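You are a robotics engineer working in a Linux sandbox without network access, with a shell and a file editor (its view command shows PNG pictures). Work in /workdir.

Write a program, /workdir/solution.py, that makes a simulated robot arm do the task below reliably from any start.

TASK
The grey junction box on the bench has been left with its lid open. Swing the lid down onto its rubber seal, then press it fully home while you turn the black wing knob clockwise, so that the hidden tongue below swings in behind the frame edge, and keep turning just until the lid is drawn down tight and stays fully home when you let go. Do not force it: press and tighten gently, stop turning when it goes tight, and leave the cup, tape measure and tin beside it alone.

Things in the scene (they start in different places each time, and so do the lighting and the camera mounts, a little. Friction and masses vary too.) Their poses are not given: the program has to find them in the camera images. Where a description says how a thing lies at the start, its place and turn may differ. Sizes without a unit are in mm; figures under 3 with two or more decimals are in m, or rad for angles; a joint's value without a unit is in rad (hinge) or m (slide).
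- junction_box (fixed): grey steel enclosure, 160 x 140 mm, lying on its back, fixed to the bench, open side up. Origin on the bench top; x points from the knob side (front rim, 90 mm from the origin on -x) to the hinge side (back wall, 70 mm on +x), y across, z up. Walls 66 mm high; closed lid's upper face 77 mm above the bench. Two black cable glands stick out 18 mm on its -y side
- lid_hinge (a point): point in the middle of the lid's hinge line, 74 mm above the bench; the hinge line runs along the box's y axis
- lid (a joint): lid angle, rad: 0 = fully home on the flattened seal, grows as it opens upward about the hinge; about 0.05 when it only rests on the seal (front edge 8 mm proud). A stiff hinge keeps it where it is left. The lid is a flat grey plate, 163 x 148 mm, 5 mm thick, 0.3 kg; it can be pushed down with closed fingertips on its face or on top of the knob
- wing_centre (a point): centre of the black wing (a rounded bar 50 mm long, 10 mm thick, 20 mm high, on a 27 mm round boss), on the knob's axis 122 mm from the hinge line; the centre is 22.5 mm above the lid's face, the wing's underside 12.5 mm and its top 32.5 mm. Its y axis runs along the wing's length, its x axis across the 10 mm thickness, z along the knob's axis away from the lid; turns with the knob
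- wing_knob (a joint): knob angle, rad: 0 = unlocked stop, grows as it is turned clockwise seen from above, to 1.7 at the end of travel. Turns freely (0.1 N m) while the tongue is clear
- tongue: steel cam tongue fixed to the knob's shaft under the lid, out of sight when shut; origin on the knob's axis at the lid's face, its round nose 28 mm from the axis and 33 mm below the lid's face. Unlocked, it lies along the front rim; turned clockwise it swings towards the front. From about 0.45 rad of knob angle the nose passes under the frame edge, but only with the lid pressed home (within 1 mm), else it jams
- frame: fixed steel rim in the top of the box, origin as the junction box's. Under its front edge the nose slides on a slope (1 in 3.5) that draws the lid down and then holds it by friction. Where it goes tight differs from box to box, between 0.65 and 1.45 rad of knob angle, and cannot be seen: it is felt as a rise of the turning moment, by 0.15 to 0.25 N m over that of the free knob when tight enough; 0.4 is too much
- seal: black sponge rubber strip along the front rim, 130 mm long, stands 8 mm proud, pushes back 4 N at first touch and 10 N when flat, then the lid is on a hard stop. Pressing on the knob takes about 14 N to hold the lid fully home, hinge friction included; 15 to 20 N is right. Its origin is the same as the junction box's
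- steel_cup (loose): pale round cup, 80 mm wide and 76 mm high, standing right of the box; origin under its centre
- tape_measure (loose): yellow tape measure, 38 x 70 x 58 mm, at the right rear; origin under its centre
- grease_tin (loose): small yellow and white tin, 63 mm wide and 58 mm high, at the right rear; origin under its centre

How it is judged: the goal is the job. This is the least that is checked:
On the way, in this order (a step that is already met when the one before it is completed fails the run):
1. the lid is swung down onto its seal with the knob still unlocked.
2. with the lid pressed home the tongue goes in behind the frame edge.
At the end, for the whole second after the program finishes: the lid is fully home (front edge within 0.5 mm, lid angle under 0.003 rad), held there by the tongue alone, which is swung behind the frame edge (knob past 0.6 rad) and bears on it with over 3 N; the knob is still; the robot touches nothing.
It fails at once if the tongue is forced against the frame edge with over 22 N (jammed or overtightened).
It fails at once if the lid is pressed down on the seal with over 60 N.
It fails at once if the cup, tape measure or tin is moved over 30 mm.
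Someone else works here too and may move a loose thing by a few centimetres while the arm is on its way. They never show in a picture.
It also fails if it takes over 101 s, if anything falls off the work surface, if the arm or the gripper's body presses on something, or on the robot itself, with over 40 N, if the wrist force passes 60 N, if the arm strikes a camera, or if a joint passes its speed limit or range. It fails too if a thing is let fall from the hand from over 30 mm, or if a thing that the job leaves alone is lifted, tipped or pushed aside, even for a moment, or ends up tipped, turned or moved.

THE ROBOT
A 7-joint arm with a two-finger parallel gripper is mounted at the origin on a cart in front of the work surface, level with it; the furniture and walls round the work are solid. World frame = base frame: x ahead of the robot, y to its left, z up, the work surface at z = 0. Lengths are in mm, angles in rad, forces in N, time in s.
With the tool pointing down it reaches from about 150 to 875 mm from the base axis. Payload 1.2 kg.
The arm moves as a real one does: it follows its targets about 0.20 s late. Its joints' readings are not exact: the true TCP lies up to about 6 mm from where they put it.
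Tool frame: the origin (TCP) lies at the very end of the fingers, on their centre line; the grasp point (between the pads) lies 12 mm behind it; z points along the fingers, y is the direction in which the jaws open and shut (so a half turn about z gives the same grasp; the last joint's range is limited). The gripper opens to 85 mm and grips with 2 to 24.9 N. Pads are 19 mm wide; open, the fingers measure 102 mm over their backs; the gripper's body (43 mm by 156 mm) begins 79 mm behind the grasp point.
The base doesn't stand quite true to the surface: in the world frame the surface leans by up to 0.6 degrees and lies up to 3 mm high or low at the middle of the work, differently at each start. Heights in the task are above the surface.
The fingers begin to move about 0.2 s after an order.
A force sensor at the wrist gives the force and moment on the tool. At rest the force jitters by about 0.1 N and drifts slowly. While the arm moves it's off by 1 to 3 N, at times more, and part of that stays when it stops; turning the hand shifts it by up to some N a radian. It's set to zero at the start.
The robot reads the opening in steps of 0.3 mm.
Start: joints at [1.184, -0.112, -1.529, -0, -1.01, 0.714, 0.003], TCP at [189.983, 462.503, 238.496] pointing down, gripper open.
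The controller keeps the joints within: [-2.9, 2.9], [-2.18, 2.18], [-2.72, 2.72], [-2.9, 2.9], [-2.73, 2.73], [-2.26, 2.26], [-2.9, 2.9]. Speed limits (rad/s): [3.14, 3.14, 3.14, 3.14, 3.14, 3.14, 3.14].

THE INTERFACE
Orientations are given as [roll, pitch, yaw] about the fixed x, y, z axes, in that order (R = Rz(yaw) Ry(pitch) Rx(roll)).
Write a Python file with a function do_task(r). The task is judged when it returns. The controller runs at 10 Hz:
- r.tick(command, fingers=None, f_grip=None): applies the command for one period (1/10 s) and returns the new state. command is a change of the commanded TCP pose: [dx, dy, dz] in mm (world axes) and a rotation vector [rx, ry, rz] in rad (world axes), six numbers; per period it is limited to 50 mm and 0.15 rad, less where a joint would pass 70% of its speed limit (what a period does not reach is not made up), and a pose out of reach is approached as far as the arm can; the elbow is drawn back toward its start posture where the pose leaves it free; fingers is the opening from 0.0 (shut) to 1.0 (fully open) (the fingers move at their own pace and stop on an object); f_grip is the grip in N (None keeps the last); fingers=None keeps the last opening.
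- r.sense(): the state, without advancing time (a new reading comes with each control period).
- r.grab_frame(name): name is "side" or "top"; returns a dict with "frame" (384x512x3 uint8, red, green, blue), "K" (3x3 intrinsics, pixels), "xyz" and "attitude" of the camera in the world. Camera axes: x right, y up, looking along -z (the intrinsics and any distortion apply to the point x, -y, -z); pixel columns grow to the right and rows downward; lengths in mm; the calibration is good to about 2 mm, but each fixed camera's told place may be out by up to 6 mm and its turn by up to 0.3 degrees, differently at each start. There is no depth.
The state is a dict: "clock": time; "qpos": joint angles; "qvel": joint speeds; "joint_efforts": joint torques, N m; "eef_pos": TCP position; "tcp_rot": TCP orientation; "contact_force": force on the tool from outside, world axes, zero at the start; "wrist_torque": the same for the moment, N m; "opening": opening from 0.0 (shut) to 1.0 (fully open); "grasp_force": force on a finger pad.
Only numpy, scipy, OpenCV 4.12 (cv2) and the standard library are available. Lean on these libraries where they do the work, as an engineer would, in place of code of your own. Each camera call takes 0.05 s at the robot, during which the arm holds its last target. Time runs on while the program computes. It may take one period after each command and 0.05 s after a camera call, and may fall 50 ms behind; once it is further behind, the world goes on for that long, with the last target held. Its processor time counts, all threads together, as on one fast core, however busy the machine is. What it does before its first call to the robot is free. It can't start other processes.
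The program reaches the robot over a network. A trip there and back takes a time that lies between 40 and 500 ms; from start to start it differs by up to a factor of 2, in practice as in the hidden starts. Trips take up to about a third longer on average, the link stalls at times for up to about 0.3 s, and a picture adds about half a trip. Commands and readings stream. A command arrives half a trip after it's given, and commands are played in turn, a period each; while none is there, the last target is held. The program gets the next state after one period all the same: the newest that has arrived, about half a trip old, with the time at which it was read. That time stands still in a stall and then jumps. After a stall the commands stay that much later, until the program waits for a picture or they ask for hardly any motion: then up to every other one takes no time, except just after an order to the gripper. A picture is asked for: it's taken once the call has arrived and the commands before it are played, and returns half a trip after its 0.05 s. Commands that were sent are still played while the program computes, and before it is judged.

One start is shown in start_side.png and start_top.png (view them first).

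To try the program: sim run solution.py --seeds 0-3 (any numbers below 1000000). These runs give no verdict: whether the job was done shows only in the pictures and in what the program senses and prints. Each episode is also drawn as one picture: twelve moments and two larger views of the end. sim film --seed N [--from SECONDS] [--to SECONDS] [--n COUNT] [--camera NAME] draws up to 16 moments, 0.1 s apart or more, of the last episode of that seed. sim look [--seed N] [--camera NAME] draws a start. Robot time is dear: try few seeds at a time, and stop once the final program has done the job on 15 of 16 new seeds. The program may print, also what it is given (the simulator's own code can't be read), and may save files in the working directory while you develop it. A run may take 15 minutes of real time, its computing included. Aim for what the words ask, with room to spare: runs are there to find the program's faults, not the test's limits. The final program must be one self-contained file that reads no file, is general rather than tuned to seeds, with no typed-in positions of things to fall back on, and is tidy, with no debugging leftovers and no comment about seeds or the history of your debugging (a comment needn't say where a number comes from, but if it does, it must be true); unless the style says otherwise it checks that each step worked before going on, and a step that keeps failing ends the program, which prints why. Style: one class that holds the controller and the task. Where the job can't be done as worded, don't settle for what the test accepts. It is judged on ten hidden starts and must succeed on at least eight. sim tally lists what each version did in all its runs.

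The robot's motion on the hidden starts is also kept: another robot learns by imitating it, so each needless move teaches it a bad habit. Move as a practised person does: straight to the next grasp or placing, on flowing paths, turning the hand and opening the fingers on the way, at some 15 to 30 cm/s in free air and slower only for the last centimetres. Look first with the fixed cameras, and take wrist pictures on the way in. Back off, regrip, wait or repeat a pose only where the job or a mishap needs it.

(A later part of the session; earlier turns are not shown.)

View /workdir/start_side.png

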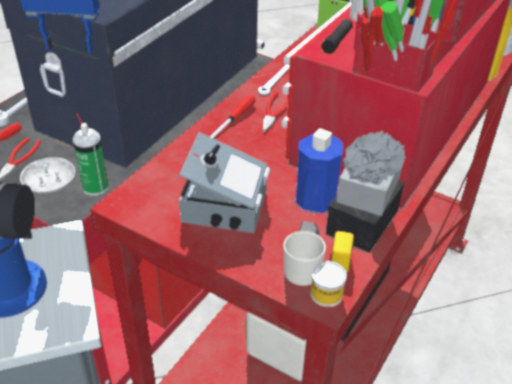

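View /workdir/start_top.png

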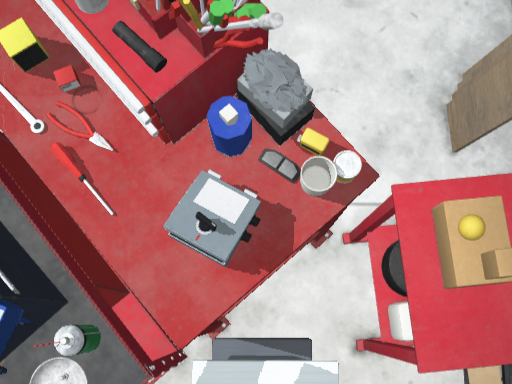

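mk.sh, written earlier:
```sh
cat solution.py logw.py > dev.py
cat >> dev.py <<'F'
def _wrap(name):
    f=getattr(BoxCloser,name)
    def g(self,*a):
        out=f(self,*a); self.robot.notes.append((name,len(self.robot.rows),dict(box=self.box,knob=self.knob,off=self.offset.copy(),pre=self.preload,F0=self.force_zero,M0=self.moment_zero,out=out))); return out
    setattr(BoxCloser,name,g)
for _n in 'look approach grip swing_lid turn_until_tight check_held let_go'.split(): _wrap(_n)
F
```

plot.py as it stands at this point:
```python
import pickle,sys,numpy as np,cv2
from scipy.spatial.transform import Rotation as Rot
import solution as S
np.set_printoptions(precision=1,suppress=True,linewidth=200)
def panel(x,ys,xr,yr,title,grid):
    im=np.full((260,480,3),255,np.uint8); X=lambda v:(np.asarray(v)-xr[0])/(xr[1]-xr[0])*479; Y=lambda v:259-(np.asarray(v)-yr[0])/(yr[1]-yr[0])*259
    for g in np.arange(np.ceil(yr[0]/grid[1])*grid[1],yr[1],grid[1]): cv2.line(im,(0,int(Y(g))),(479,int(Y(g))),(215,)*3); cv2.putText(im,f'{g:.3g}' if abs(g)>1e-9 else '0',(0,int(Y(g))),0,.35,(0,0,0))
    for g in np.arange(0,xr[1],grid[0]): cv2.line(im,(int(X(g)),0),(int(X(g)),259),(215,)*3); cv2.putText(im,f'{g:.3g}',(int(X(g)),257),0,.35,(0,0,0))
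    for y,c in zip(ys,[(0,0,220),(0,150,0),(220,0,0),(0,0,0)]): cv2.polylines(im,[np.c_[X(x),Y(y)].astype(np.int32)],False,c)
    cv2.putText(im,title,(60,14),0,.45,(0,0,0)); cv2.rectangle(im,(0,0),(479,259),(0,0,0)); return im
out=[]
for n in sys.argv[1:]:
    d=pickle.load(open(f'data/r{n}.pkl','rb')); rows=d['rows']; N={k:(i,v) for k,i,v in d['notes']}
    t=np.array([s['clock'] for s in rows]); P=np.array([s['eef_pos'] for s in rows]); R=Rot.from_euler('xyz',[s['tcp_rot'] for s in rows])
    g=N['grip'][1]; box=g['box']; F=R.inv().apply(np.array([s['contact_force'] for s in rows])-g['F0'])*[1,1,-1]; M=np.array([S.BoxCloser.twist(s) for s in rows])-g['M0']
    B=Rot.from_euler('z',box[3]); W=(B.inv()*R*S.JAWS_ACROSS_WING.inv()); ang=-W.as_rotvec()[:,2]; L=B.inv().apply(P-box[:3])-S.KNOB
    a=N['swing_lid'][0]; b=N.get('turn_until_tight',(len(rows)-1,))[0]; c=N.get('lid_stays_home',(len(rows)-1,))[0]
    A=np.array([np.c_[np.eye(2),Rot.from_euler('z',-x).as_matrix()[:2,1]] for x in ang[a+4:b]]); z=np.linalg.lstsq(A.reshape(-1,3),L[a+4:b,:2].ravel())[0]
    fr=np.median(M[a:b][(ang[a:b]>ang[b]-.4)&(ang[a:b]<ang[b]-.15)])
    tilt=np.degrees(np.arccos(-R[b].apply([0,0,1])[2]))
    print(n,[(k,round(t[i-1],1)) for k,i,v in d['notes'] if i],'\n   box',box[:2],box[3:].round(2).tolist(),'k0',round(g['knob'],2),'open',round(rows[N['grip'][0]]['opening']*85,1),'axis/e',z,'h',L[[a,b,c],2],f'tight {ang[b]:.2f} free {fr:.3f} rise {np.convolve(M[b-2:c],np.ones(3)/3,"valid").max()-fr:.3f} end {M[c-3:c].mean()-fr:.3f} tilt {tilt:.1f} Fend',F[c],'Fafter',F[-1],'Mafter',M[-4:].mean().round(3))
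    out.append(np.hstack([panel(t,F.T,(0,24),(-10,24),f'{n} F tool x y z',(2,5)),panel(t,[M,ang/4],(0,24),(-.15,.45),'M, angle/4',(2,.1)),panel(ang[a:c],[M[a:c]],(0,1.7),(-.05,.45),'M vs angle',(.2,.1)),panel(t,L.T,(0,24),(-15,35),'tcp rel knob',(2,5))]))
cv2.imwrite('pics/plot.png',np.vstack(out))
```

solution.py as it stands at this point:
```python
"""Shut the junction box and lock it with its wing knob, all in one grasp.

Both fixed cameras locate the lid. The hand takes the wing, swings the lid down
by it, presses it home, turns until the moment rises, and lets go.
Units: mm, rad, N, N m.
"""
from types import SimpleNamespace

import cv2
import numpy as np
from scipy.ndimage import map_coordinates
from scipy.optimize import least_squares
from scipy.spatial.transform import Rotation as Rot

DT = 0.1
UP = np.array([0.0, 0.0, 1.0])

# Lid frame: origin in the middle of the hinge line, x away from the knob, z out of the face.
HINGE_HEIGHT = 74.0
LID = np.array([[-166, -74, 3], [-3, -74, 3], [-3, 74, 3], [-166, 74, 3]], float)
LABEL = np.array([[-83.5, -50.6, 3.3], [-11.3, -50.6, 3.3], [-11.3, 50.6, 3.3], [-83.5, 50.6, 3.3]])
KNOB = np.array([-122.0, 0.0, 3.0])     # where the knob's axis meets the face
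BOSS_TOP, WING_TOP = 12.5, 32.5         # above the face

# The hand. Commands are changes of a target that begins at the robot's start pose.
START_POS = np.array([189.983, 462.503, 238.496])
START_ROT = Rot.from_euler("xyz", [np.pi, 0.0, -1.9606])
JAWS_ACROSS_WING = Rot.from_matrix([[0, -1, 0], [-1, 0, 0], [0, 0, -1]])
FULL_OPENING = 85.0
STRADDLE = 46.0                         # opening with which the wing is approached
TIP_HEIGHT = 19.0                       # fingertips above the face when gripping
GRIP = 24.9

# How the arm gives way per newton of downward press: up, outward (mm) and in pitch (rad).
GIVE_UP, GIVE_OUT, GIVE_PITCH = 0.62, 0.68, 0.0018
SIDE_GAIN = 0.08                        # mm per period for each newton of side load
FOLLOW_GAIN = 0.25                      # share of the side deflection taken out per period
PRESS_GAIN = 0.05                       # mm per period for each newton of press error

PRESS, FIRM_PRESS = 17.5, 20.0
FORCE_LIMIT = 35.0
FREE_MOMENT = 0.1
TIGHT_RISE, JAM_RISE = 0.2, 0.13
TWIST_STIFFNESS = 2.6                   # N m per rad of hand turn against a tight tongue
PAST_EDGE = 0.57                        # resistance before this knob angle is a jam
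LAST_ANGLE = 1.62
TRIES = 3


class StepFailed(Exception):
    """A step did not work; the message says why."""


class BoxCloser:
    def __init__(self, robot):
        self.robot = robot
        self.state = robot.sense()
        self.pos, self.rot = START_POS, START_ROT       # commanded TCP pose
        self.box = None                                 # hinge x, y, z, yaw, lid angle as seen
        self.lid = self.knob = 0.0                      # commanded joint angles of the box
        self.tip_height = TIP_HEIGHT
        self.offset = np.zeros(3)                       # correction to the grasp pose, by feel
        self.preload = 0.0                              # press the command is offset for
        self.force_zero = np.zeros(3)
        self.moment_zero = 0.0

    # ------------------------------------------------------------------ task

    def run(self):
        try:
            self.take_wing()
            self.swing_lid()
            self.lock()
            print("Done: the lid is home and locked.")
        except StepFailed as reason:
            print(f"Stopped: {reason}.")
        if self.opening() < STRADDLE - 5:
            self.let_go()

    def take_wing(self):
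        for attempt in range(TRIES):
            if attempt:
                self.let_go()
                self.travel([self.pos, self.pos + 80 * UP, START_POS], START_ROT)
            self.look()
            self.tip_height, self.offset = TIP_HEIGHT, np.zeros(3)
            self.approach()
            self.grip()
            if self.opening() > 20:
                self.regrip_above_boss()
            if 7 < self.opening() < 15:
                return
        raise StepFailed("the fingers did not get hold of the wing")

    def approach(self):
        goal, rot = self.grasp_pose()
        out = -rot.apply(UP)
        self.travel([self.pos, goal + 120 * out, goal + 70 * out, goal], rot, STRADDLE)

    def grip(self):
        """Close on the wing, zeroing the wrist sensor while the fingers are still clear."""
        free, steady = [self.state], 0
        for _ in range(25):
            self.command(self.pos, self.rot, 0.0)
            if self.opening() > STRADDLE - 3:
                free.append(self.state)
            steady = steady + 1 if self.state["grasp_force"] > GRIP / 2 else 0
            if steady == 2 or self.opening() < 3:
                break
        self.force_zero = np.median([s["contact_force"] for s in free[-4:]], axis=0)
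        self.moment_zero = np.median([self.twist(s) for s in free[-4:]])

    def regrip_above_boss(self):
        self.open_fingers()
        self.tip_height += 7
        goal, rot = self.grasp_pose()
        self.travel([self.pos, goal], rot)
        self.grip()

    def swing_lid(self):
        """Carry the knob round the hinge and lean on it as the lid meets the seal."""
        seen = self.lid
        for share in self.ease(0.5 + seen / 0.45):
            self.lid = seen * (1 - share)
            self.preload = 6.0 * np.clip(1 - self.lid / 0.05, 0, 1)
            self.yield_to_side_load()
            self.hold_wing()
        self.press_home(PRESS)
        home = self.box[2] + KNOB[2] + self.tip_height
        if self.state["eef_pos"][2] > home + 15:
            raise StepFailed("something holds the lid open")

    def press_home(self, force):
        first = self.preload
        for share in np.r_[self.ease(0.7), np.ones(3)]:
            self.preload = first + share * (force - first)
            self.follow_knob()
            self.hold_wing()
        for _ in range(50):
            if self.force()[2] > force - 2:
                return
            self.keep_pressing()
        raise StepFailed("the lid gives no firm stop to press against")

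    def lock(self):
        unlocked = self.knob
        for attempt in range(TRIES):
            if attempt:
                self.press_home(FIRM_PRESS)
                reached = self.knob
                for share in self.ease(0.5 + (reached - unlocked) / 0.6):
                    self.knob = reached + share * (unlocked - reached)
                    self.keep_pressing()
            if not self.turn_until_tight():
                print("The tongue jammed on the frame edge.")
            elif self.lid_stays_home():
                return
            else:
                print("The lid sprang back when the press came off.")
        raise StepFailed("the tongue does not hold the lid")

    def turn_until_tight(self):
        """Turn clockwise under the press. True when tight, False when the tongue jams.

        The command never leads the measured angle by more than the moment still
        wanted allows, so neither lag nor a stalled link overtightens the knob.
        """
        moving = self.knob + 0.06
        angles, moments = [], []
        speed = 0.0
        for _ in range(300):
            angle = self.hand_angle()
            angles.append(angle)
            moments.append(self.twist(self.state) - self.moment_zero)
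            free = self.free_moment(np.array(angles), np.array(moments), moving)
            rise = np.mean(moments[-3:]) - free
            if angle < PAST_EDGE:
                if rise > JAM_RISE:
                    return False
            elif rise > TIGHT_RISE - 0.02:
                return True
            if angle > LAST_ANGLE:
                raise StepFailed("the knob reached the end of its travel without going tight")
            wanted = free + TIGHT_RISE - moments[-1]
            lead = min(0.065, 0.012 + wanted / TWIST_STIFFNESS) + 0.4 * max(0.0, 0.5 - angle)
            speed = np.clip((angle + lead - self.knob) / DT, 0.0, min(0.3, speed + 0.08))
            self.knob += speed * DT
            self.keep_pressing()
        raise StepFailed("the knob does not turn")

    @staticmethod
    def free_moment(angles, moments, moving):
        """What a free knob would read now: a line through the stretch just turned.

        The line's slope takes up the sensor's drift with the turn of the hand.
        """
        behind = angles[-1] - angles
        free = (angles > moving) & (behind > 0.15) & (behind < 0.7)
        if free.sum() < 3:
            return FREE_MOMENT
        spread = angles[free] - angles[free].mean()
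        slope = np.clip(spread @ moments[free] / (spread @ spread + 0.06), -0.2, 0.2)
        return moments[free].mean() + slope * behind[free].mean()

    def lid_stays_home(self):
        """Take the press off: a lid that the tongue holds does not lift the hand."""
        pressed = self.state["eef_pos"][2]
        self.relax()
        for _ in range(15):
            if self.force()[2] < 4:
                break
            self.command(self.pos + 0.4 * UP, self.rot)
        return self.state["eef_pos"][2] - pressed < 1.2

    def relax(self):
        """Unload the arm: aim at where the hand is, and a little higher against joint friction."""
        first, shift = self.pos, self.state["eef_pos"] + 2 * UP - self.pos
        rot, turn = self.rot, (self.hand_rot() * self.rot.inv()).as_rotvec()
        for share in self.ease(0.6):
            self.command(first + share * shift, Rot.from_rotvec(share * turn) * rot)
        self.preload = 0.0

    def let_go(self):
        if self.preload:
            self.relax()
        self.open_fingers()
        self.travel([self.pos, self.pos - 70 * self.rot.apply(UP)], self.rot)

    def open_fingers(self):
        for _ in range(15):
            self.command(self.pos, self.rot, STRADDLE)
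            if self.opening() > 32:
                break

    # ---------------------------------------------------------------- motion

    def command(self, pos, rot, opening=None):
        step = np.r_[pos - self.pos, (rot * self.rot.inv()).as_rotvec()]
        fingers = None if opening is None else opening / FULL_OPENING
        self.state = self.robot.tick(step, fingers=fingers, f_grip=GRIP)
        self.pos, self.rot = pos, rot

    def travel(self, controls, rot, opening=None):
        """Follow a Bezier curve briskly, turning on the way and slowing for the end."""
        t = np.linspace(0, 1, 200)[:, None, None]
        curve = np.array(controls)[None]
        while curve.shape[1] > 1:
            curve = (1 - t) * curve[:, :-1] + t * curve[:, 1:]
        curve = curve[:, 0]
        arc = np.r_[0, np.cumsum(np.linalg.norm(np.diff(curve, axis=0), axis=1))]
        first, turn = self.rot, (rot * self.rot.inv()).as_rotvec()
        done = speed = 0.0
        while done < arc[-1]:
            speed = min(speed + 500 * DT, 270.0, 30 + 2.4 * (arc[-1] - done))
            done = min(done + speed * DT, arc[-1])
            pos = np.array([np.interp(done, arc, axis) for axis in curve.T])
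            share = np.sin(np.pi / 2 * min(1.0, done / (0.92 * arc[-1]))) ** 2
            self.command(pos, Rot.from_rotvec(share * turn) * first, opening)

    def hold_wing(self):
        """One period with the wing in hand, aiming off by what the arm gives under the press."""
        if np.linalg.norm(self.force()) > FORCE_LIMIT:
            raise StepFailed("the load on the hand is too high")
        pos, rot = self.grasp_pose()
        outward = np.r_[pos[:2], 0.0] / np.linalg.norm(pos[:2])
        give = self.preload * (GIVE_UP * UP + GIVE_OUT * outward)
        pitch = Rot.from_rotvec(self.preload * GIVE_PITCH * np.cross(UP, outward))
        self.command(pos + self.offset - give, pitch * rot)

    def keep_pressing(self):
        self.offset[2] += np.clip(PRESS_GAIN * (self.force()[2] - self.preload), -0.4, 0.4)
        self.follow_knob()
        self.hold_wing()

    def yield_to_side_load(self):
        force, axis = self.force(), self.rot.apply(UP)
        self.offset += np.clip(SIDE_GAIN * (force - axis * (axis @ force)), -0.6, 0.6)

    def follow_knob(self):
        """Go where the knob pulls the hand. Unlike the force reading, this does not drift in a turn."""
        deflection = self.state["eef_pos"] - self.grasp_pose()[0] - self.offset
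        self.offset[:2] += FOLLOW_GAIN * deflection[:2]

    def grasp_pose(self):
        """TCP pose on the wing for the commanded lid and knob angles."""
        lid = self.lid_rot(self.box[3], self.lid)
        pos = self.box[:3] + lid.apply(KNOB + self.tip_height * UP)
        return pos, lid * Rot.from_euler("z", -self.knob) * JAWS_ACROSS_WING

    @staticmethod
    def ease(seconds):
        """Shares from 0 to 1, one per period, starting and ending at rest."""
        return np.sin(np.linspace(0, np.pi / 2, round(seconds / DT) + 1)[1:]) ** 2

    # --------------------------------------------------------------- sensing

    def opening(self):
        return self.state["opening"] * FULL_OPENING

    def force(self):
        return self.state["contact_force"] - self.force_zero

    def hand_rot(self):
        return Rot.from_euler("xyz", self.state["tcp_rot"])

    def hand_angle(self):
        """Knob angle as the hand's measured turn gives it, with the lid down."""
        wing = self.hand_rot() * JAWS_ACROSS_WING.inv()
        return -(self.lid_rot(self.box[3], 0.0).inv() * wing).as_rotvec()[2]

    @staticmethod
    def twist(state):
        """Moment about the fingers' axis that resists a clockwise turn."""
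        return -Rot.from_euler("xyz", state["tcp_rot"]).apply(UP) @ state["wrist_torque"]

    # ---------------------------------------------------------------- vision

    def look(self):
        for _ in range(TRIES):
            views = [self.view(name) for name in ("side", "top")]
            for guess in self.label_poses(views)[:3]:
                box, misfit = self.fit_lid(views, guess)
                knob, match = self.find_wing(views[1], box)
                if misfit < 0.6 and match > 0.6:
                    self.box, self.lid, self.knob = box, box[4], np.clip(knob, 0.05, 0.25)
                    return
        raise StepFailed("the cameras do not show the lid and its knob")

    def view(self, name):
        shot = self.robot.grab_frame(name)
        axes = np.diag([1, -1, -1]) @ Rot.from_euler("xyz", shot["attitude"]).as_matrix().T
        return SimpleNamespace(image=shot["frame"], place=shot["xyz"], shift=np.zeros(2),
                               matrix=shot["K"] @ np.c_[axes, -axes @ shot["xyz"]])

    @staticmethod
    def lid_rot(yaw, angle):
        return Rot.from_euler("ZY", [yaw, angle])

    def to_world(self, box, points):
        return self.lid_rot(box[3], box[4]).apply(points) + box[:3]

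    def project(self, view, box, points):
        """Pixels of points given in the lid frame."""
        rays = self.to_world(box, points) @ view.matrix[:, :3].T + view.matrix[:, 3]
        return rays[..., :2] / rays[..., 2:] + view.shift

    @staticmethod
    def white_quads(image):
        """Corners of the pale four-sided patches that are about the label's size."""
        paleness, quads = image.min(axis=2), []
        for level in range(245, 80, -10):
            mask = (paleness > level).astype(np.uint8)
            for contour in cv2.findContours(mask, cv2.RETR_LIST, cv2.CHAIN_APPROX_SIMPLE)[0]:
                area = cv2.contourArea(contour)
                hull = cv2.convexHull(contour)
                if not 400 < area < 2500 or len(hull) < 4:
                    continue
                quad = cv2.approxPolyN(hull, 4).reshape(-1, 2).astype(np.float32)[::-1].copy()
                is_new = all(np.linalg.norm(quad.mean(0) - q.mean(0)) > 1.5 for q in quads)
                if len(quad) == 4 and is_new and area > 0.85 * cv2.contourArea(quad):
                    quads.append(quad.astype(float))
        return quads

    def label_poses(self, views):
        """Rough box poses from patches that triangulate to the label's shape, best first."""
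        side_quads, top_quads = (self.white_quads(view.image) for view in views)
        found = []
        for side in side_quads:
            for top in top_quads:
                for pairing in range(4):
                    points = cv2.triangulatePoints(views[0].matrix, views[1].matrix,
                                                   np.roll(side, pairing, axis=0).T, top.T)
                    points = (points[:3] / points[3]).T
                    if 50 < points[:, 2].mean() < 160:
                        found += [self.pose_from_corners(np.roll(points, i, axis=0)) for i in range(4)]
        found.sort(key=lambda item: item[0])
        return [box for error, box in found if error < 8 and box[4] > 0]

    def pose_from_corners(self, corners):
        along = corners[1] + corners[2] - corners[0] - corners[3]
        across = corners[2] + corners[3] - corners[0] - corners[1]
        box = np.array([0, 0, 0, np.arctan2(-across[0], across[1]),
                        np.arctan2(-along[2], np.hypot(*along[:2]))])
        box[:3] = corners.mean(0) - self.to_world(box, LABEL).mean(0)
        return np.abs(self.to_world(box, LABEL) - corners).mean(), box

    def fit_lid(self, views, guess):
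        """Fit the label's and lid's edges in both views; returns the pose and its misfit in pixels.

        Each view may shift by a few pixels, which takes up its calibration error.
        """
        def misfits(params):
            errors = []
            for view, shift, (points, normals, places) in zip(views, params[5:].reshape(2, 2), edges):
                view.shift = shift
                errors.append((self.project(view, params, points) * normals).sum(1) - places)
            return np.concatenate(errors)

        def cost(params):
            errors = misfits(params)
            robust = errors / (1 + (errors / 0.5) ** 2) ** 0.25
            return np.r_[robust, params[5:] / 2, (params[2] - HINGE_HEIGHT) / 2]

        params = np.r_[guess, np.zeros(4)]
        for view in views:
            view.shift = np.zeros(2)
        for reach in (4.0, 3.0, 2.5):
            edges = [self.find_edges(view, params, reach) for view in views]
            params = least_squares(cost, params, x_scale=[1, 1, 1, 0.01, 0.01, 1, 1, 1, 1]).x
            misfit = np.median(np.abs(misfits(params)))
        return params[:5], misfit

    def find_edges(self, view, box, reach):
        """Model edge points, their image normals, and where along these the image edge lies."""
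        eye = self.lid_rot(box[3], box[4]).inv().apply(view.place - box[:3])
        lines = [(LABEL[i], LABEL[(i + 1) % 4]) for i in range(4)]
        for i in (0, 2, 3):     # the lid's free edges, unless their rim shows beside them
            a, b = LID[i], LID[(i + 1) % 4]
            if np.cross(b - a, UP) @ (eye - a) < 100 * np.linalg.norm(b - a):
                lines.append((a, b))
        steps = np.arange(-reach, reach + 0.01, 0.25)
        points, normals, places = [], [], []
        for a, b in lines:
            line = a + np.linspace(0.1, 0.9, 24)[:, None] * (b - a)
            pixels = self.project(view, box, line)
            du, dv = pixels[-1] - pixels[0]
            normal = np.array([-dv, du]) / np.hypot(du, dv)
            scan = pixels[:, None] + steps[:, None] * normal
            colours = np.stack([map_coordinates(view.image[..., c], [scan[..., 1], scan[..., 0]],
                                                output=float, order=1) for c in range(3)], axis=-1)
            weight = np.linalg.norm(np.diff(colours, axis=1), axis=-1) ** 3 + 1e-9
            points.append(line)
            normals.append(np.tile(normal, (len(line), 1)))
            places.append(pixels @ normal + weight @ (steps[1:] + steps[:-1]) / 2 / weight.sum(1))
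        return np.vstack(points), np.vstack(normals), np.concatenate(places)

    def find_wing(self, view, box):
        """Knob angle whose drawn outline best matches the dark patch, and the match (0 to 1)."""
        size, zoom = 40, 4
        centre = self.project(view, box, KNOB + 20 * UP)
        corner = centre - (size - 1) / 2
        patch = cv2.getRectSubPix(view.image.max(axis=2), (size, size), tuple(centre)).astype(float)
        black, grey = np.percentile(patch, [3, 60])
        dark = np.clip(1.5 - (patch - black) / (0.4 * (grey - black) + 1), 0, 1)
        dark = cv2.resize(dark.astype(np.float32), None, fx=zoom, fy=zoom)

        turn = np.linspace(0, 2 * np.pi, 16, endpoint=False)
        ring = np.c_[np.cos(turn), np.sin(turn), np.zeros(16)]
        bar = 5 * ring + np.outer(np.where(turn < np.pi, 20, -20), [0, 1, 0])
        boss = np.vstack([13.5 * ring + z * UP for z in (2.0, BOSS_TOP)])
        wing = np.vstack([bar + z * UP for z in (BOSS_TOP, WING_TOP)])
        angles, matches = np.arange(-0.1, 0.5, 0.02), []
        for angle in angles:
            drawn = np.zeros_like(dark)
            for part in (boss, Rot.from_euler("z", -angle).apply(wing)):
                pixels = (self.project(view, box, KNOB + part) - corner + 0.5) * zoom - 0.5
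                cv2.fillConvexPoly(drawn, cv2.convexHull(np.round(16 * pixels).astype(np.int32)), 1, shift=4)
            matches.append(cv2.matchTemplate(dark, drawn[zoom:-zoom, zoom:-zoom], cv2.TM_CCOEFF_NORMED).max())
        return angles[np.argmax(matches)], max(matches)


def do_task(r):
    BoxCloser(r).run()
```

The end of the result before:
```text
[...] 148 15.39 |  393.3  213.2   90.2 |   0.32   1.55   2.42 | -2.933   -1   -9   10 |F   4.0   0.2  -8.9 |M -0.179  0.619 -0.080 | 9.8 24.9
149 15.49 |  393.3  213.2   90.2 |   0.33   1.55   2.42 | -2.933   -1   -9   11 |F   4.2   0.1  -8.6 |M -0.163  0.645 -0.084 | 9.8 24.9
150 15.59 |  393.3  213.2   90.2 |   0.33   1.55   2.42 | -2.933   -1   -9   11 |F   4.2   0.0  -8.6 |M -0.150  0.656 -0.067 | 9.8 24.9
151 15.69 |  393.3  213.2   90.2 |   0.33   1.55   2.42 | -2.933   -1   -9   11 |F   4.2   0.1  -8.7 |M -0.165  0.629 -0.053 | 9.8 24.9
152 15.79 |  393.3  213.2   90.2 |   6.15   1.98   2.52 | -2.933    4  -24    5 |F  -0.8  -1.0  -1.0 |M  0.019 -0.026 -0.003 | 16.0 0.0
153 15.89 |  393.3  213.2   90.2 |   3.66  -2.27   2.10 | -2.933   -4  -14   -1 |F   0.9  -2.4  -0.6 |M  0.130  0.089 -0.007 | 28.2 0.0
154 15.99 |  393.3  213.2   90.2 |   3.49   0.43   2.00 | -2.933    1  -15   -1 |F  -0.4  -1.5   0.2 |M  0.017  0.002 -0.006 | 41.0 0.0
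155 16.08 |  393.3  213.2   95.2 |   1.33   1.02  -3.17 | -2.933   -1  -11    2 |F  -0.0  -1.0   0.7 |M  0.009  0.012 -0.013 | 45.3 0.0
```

```bash
cd /workdir; python3 - <<'E'
s=open('solution.py').read()
def rep(a,b):
    global s
    assert s.count(a)==1,a
    s=s.replace(a,b)
def between(a,b,new):
    global s
    i=s.index(a); j=s.index(b,i); s=s[:i]+new+s[j:]
between("    def run(self)","    def take_wing",'''    def run(self):
        try:
            self.take_wing()
            self.swing_lid()
            self.lock()
            self.let_go()
            self.check_shut()
            print("Done: the lid is home and locked.")
        except StepFailed as reason:
            print(f"Stopped: {reason}.")
            if self.opening() < STRADDLE - 10:
                self.let_go()

''')
between("            if not self.turn_until_tight():","    def turn_until",'''            if self.turn_until_tight():
                return
        raise StepFailed("the tongue keeps jamming on the frame edge")

''')
between("    def lid_stays_home","    def open_fingers",'''    def let_go(self):
        if self.preload:
            self.relax()
        self.open_fingers()
        self.travel([self.pos, self.pos - 70 * self.rot.apply(UP)], self.rot)

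    def relax(self):
        """Ease the load by aiming at where the hand is; any higher would pull on the tongue."""
        first, shift = self.pos, self.state["eef_pos"] - self.pos
        rot, turn = self.rot, (self.hand_rot() * self.rot.inv()).as_rotvec()
        for share in self.ease(0.6):
            self.command(first + share * shift, Rot.from_rotvec(share * turn) * rot)
        self.preload = 0.0

''')
rep('''    # ---------------------------------------------------------------- motion
''','''    def check_shut(self):
        """See from the side that the lid has not sprung back up with the seal."""
        view = self.view("side")
        view.shift = self.side_shift
        points, normals, places = self.find_edges(view, np.r_[self.box[:4], ON_SEAL / 2], 3.0)

        def misfits(angle):
            return (self.project(view, np.r_[self.box[:4], angle], points) * normals).sum(1) - places

        angle = least_squares(misfits, [ON_SEAL / 2], loss="cauchy", f_scale=0.4).x[0]
        if angle > 0.7 * ON_SEAL:
            raise StepFailed(f"the lid stands {angle:.3f} rad open after letting go")
        return angle

    # ---------------------------------------------------------------- motion
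''')
rep("BOSS_TOP, WING_TOP = 12.5, 32.5         # above the face\n","BOSS_TOP, WING_TOP = 12.5, 32.5         # above the face\nON_SEAL = 0.05                          # lid angle when it only rests on the seal\n")
rep("self.lid / 0.05","self.lid / ON_SEAL")
rep("        self.lid = self.knob = 0.0 ","        self.side_shift = np.zeros(2)                   # side camera's error, pixels\n        self.lid = self.knob = 0.0 ")
rep("np.clip(knob, 0.05, 0.25)\n","np.clip(knob, 0.05, 0.25)\n                    self.side_shift = views[0].shift\n")
open('solution.py','w').write(s)
E
sed -i 's/lid_stays_home/relax check_shut/' mk.sh; sed -i "s/lid_stays_home/relax/; s/'Mafter',M\[-4:\].mean().round(3))/'Mafter',M[-4:].mean().round(3),'minFz',F[a:,2].min().round(1),'seen',N.get('check_shut',(0,{}))[1].get('out'))/; s/round(t\[i-1\],1)/round(float(t[i-1]),1)/" plot.py; sh mk.sh; sim run dev.py --seeds 100-103; python3 plot.py 9 10 11 12
```

View /workdir/pics/plot.png

```text
seed 100: ran (18.69 s, 0.14 s of it while the program computed)
  peaks (forces smoothed over 0.04 s; joint_speed as a share of its limit): {'wrist_N': 18.67, 'joint_speed': 0.32}
  printed:
    Done: the lid is home and locked.
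    log 11
seed 101: ran (20.8 s, 0.12 s of it while the program computed)
  peaks (forces smoothed over 0.04 s; joint_speed as a share of its limit): {'wrist_N': 18.53, 'joint_speed': 0.3}
  printed:
    Done: the lid is home and locked.
    log 10
seed 102: ran (16.87 s, 0.17 s of it while the program computed)
  peaks (forces smoothed over 0.04 s; joint_speed as a share of its limit): {'wrist_N': 18.43, 'joint_speed': 0.3}
  printed:
    Done: the lid is home and locked.
    log 9
seed 103: ran (21.97 s, 0.09 s of it while the program computed)
  peaks (forces smoothed over 0.04 s; joint_speed as a share of its limit): {'wrist_N': 18.84, 'joint_speed': 0.32}
  printed:
    Done: the lid is home and locked.
    log 12
seed 100 drawn, picture: /workdir/pics/film_21_100.png
seed 101 drawn, picture: /workdir/pics/film_21_101.png
seed 102 drawn, picture: /workdir/pics/film_21_102.png
seed 103 drawn, picture: /workdir/pics/film_21_103.png
4 run
9 [('approach', 3.3), ('grip', 4.1), ('swing_lid', 6.7), ('turn_until_tight', 13.0), ('relax', 13.6), ('let_go', 15.2), ('check_shut', 15.2)] 
   box [564.7  52.4] [-0.78, 0.48] k0 0.12 open 9.8 axis/e [-5.7 -0.8  1.2] h [20.4 20.2 20.3] tight 0.88 free 0.107 rise 0.204 end 0.176 tilt 0.1 Fend [ 1.   2.6 10. ] Fafter [-0.6  0.1  0.2] Mafter 0.007 minFz -0.4 seen -0.0023356810286665136
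10 [('approach', 3.1), ('grip', 3.9), ('swing_lid', 7.6), ('turn_until_tight', 17.1), ('relax', 17.7), ('let_go', 19.2), ('check_shut', 19.2)] 
   box [506.8  13.3] [-0.8, 0.36] k0 0.14 open 10.0 axis/e [-5.1  1.7 -2.1] h [15.4 15.1 15.2] tight 1.23 free 0.082 rise 0.163 end 0.119 tilt 0.1 Fend [-0.6  0.9 11.7] Fafter [-3.5 -0.8 -0.7] Mafter -0.065 minFz -1.1 seen -0.024413076384030088
11 [('approach', 2.9), ('grip', 3.8), ('swing_lid', 6.2), ('turn_until_tight', 14.8), ('relax', 15.4), ('let_go', 17.0), ('check_shut', 17.0)] 
   box [480.6  87.4] [-1.24, 0.38] k0 0.06 open 10.0 axis/e [-8.4  3.4 -4.3] h [19.4 19.1 19.2] tight 1.21 free 0.135 rise 0.208 end 0.174 tilt 0.2 Fend [ 3.5  1.9 12.5] Fafter [2.9 1.4 0.8] Mafter 0.024 minFz 0.0 seen -0.008375423919158968
12 [('approach', 3.1), ('grip', 4.1), ('swing_lid', 6.6), ('turn_until_tight', 18.0), ('relax', 18.6), ('let_go', 20.3), ('check_shut', 20.3)] 
   box [454.5  52.7] [-1.6, 0.38] k0 0.06 open 10.0 axis/e [ 8.2  2.2 -3.8] h [17.3 17.1 17.1] tight 1.40 free 0.098 rise 0.183 end 0.174 tilt 0.1 Fend [-1.  -0.8 11.3] Fafter [ 1.4 -1.8  0.2] Mafter -0.005 minFz -0.0 seen 0.006424343695113028
```

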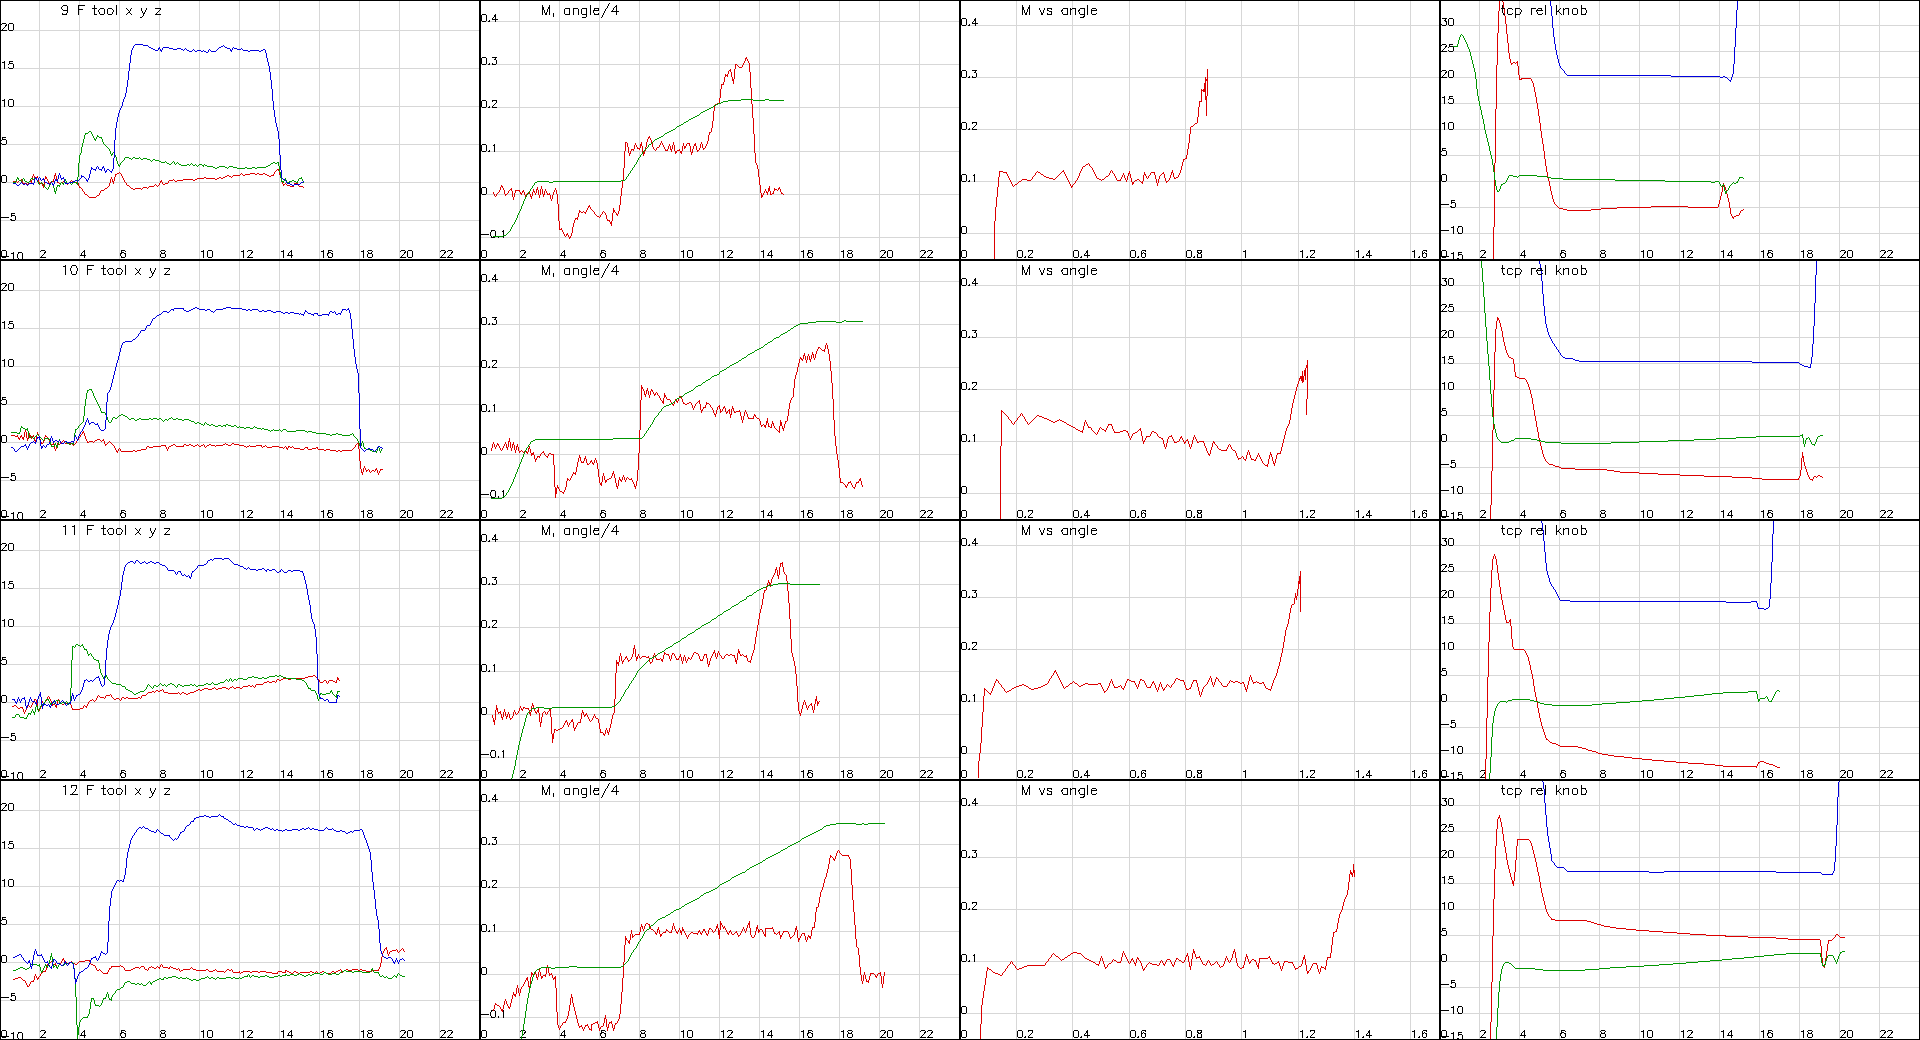

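```bash
cd /workdir; python3 - <<'E'
s=open('solution.py').read()
def rep(a,b):
    global s
    assert s.count(a)==1,a
    s=s.replace(a,b)
rep("min(0.065, 0.012 + wanted / TWIST_STIFFNESS)","min(MOST_LEAD, TWIST_SLACK + wanted / TWIST_STIFFNESS)")
rep("PAST_EDGE = ","TWIST_SLACK = 0.018                     # how far the wrist stays behind its target when tight\nMOST_LEAD = 0.065                       # how far the target may run ahead of the wrist\nPAST_EDGE = ")
rep(''' + 0.4 * max(0.0, 0.5 - angle)
''','''
            lead += 0.4 * max(0.0, 0.5 - angle)         # brisker before the frame edge
''')
rep('''        return angle

''','''
''')
rep('''            elif rise > TIGHT_RISE - 0.02:
''','''            elif rise > TIGHT_RISE - 0.02:
                print(f"Tight at {angle:.2f} rad: moment up {rise:.2f} N m, pressing {self.force()[2]:.0f} N.")
''')
rep('''                if rise > JAM_RISE:
''','''                if rise > JAM_RISE:
                    print(f"The tongue jammed at {angle:.2f} rad.")
''')
rep('''            if 7 < self.opening() < 15:
                return
''','''            if 7 < self.opening() < 15:
                return
            print("The fingers missed the wing.")
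''')
rep('''    def regrip_above_boss(self):
''','''    def regrip_above_boss(self):
        print("The fingers closed on the boss; gripping higher.")
''')
open('solution.py','w').write(s)
E
sh mk.sh; cp dev.py fa.py; echo 'PRESS=1.5; TIP_HEIGHT=19.0' >> fa.py; sim run fa.py --seeds 4-4; python3 plot.py 13; cat solution.py | sed -n 1,290p
```

View /workdir/pics/plot.png

```text
seed 4: ran (19.87 s, 0.1 s of it while the program computed)
  peaks (forces smoothed over 0.04 s; joint_speed as a share of its limit): {'wrist_N': 21.38, 'joint_speed': 0.34}
  printed:
    The tongue jammed at 0.53 rad.
    Tight at 0.95 rad: moment up 0.18 N m, pressing 19 N.
    Done: the lid is home and locked.
    log 13
seed 4 drawn, picture: /workdir/pics/film_22_4.png
1 run
13 [('approach', 2.7), ('grip', 3.5), ('swing_lid', 6.0), ('turn_until_tight', 7.8), ('turn_until_tight', 16.2), ('relax', 16.8), ('let_go', 18.3), ('check_shut', 18.3)] 
   box [477.9 148.7] [-1.3, 0.47] k0 0.2 open 10.0 axis/e [ 1.  -0.6 -0.6] h [20.4 17.3 17.5] tight 0.95 free 0.123 rise 0.270 end 0.253 tilt 0.2 Fend [-0.3  8.   6.2] Fafter [ 0.3  2.5 -0.9] Mafter 0.03 minFz -3.8 seen None
"""Shut the junction box and lock it with its wing knob, all in one grasp.

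Both fixed cameras locate the lid. The hand takes the wing, swings the lid down
by it, presses it home, turns until the moment rises, and lets go.
Units: mm, rad, N, N m.
"""
from types import SimpleNamespace

import cv2
import numpy as np
from scipy.ndimage import map_coordinates
from scipy.optimize import least_squares
from scipy.spatial.transform import Rotation as Rot

DT = 0.1
UP = np.array([0.0, 0.0, 1.0])

# Lid frame: origin in the middle of the hinge line, x away from the knob, z out of the face.
HINGE_HEIGHT = 74.0
LID = np.array([[-166, -74, 3], [-3, -74, 3], [-3, 74, 3], [-166, 74, 3]], float)
LABEL = np.array([[-83.5, -50.6, 3.3], [-11.3, -50.6, 3.3], [-11.3, 50.6, 3.3], [-83.5, 50.6, 3.3]])
KNOB = np.array([-122.0, 0.0, 3.0])     # where the knob's axis meets the face
BOSS_TOP, WING_TOP = 12.5, 32.5         # above the face
ON_SEAL = 0.05                          # lid angle when it only rests on the seal

# The hand. Commands are changes of a target that begins at the robot's start pose.
START_POS = np.array([189.983, 462.503, 238.496])
START_ROT = Rot.from_euler("xyz", [np.pi, 0.0, -1.9606])
JAWS_ACROSS_WING = Rot.from_matrix([[0, -1, 0], [-1, 0, 0], [0, 0, -1]])
FULL_OPENING = 85.0
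STRADDLE = 46.0                         # opening with which the wing is approached
TIP_HEIGHT = 19.0                       # fingertips above the face when gripping
GRIP = 24.9

# How the arm gives way per newton of downward press: up, outward (mm) and in pitch (rad).
GIVE_UP, GIVE_OUT, GIVE_PITCH = 0.62, 0.68, 0.0018
SIDE_GAIN = 0.08                        # mm per period for each newton of side load
FOLLOW_GAIN = 0.25                      # share of the side deflection taken out per period
PRESS_GAIN = 0.05                       # mm per period for each newton of press error

PRESS, FIRM_PRESS = 17.5, 20.0
FORCE_LIMIT = 35.0
FREE_MOMENT = 0.1
TIGHT_RISE, JAM_RISE = 0.2, 0.13
TWIST_STIFFNESS = 2.6                   # N m per rad of hand turn against a tight tongue
TWIST_SLACK = 0.018                     # how far the wrist stays behind its target when tight
MOST_LEAD = 0.065                       # how far the target may run ahead of the wrist
PAST_EDGE = 0.57                        # resistance before this knob angle is a jam
LAST_ANGLE = 1.62
TRIES = 3


class StepFailed(Exception):
    """A step did not work; the message says why."""


class BoxCloser:
    def __init__(self, robot):
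        self.robot = robot
        self.state = robot.sense()
        self.pos, self.rot = START_POS, START_ROT       # commanded TCP pose
        self.box = None                                 # hinge x, y, z, yaw, lid angle as seen
        self.side_shift = np.zeros(2)                   # side camera's error, pixels
        self.lid = self.knob = 0.0                      # commanded joint angles of the box
        self.tip_height = TIP_HEIGHT
        self.offset = np.zeros(3)                       # correction to the grasp pose, by feel
        self.preload = 0.0                              # press the command is offset for
        self.force_zero = np.zeros(3)
        self.moment_zero = 0.0

    # ------------------------------------------------------------------ task

    def run(self):
        try:
            self.take_wing()
            self.swing_lid()
            self.lock()
            self.let_go()
            self.check_shut()
            print("Done: the lid is home and locked.")
        except StepFailed as reason:
            print(f"Stopped: {reason}.")
            if self.opening() < STRADDLE - 10:
                self.let_go()

    def take_wing(self):
        for attempt in range(TRIES):
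            if attempt:
                self.let_go()
                self.travel([self.pos, self.pos + 80 * UP, START_POS], START_ROT)
            self.look()
            self.tip_height, self.offset = TIP_HEIGHT, np.zeros(3)
            self.approach()
            self.grip()
            if self.opening() > 20:
                self.regrip_above_boss()
            if 7 < self.opening() < 15:
                return
            print("The fingers missed the wing.")
        raise StepFailed("the fingers did not get hold of the wing")

    def approach(self):
        goal, rot = self.grasp_pose()
        out = -rot.apply(UP)
        self.travel([self.pos, goal + 120 * out, goal + 70 * out, goal], rot, STRADDLE)

    def grip(self):
        """Close on the wing, zeroing the wrist sensor while the fingers are still clear."""
        free, steady = [self.state], 0
        for _ in range(25):
            self.command(self.pos, self.rot, 0.0)
            if self.opening() > STRADDLE - 3:
                free.append(self.state)
            steady = steady + 1 if self.state["grasp_force"] > GRIP / 2 else 0
            if steady == 2 or self.opening() < 3:
                break
        self.force_zero = np.median([s["contact_force"] for s in free[-4:]], axis=0)
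        self.moment_zero = np.median([self.twist(s) for s in free[-4:]])

    def regrip_above_boss(self):
        print("The fingers closed on the boss; gripping higher.")
        self.open_fingers()
        self.tip_height += 7
        goal, rot = self.grasp_pose()
        self.travel([self.pos, goal], rot)
        self.grip()

    def swing_lid(self):
        """Carry the knob round the hinge and lean on it as the lid meets the seal."""
        seen = self.lid
        for share in self.ease(0.5 + seen / 0.45):
            self.lid = seen * (1 - share)
            self.preload = 6.0 * np.clip(1 - self.lid / ON_SEAL, 0, 1)
            self.yield_to_side_load()
            self.hold_wing()
        self.press_home(PRESS)
        home = self.box[2] + KNOB[2] + self.tip_height
        if self.state["eef_pos"][2] > home + 15:
            raise StepFailed("something holds the lid open")

    def press_home(self, force):
        first = self.preload
        for share in np.r_[self.ease(0.7), np.ones(3)]:
            self.preload = first + share * (force - first)
            self.follow_knob()
            self.hold_wing()
        for _ in range(50):
            if self.force()[2] > force - 2:
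                return
            self.keep_pressing()
        raise StepFailed("the lid gives no firm stop to press against")

    def lock(self):
        unlocked = self.knob
        for attempt in range(TRIES):
            if attempt:
                self.press_home(FIRM_PRESS)
                reached = self.knob
                for share in self.ease(0.5 + (reached - unlocked) / 0.6):
                    self.knob = reached + share * (unlocked - reached)
                    self.keep_pressing()
            if self.turn_until_tight():
                return
        raise StepFailed("the tongue keeps jamming on the frame edge")

    def turn_until_tight(self):
        """Turn clockwise under the press. True when tight, False when the tongue jams.

        The command never leads the measured angle by more than the moment still
        wanted allows, so neither lag nor a stalled link overtightens the knob.
        """
        moving = self.knob + 0.06
        angles, moments = [], []
        speed = 0.0
        for _ in range(300):
            angle = self.hand_angle()
            angles.append(angle)
            moments.append(self.twist(self.state) - self.moment_zero)
            free = self.free_moment(np.array(angles), np.array(moments), moving)
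            rise = np.mean(moments[-3:]) - free
            if angle < PAST_EDGE:
                if rise > JAM_RISE:
                    print(f"The tongue jammed at {angle:.2f} rad.")
                    return False
            elif rise > TIGHT_RISE - 0.02:
                print(f"Tight at {angle:.2f} rad: moment up {rise:.2f} N m, pressing {self.force()[2]:.0f} N.")
                return True
            if angle > LAST_ANGLE:
                raise StepFailed("the knob reached the end of its travel without going tight")
            wanted = free + TIGHT_RISE - moments[-1]
            lead = min(MOST_LEAD, TWIST_SLACK + wanted / TWIST_STIFFNESS)
            lead += 0.4 * max(0.0, 0.5 - angle)         # brisker before the frame edge
            speed = np.clip((angle + lead - self.knob) / DT, 0.0, min(0.3, speed + 0.08))
            self.knob += speed * DT
            self.keep_pressing()
        raise StepFailed("the knob does not turn")

    @staticmethod
    def free_moment(angles, moments, moving):
        """What a free knob would read now: a line through the stretch just turned.

        The line's slope takes up the sensor's drift with the turn of the hand.
        """
        behind = angles[-1] - angles
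        free = (angles > moving) & (behind > 0.15) & (behind < 0.7)
        if free.sum() < 3:
            return FREE_MOMENT
        spread = angles[free] - angles[free].mean()
        slope = np.clip(spread @ moments[free] / (spread @ spread + 0.06), -0.2, 0.2)
        return moments[free].mean() + slope * behind[free].mean()

    def let_go(self):
        if self.preload:
            self.relax()
        self.open_fingers()
        self.travel([self.pos, self.pos - 70 * self.rot.apply(UP)], self.rot)

    def relax(self):
        """Ease the load by aiming at where the hand is; any higher would pull on the tongue."""
        first, shift = self.pos, self.state["eef_pos"] - self.pos
        rot, turn = self.rot, (self.hand_rot() * self.rot.inv()).as_rotvec()
        for share in self.ease(0.6):
            self.command(first + share * shift, Rot.from_rotvec(share * turn) * rot)
        self.preload = 0.0

    def open_fingers(self):
        for _ in range(15):
            self.command(self.pos, self.rot, STRADDLE)
            if self.opening() > 32:
                break

    def check_shut(self):
        """See from the side that the lid has not sprung back up with the seal."""
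        view = self.view("side")
        view.shift = self.side_shift
        points, normals, places = self.find_edges(view, np.r_[self.box[:4], ON_SEAL / 2], 3.0)

        def misfits(angle):
            return (self.project(view, np.r_[self.box[:4], angle], points) * normals).sum(1) - places

        angle = least_squares(misfits, [ON_SEAL / 2], loss="cauchy", f_scale=0.4).x[0]
        if angle > 0.7 * ON_SEAL:
            raise StepFailed(f"the lid stands {angle:.3f} rad open after letting go")

    # ---------------------------------------------------------------- motion

    def command(self, pos, rot, opening=None):
        step = np.r_[pos - self.pos, (rot * self.rot.inv()).as_rotvec()]
        fingers = None if opening is None else opening / FULL_OPENING
        self.state = self.robot.tick(step, fingers=fingers, f_grip=GRIP)
        self.pos, self.rot = pos, rot

    def travel(self, controls, rot, opening=None):
        """Follow a Bezier curve briskly, turning on the way and slowing for the end."""
        t = np.linspace(0, 1, 200)[:, None, None]
        curve = np.array(controls)[None]
        while curve.shape[1] > 1:
            curve = (1 - t) * curve[:, :-1] + t * curve[:, 1:]
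        curve = curve[:, 0]
        arc = np.r_[0, np.cumsum(np.linalg.norm(np.diff(curve, axis=0), axis=1))]
        first, turn = self.rot, (rot * self.rot.inv()).as_rotvec()
        done = speed = 0.0
        while done < arc[-1]:
            speed = min(speed + 500 * DT, 270.0, 30 + 2.4 * (arc[-1] - done))
            done = min(done + speed * DT, arc[-1])
            pos = np.array([np.interp(done, arc, axis) for axis in curve.T])
            share = np.sin(np.pi / 2 * min(1.0, done / (0.92 * arc[-1]))) ** 2
            self.command(pos, Rot.from_rotvec(share * turn) * first, opening)

    def hold_wing(self):
        """One period with the wing in hand, aiming off by what the arm gives under the press."""
        if np.linalg.norm(self.force()) > FORCE_LIMIT:
            raise StepFailed("the load on the hand is too high")
        pos, rot = self.grasp_pose()
        outward = np.r_[pos[:2], 0.0] / np.linalg.norm(pos[:2])
        give = self.preload * (GIVE_UP * UP + GIVE_OUT * outward)
        pitch = Rot.from_rotvec(self.preload * GIVE_PITCH * np.cross(UP, outward))
        self.command(pos + self.offset - give, pitch * rot)

    def keep_pressing(self):
        self.offset[2] += np.clip(PRESS_GAIN * (self.force()[2] - self.preload), -0.4, 0.4)
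        self.follow_knob()
        self.hold_wing()

    def yield_to_side_load(self):
        force, axis = self.force(), self.rot.apply(UP)
        self.offset += np.clip(SIDE_GAIN * (force - axis * (axis @ force)), -0.6, 0.6)

    def follow_knob(self):
        """Go where the knob pulls the hand. Unlike the force reading, this does not drift in a turn."""
```

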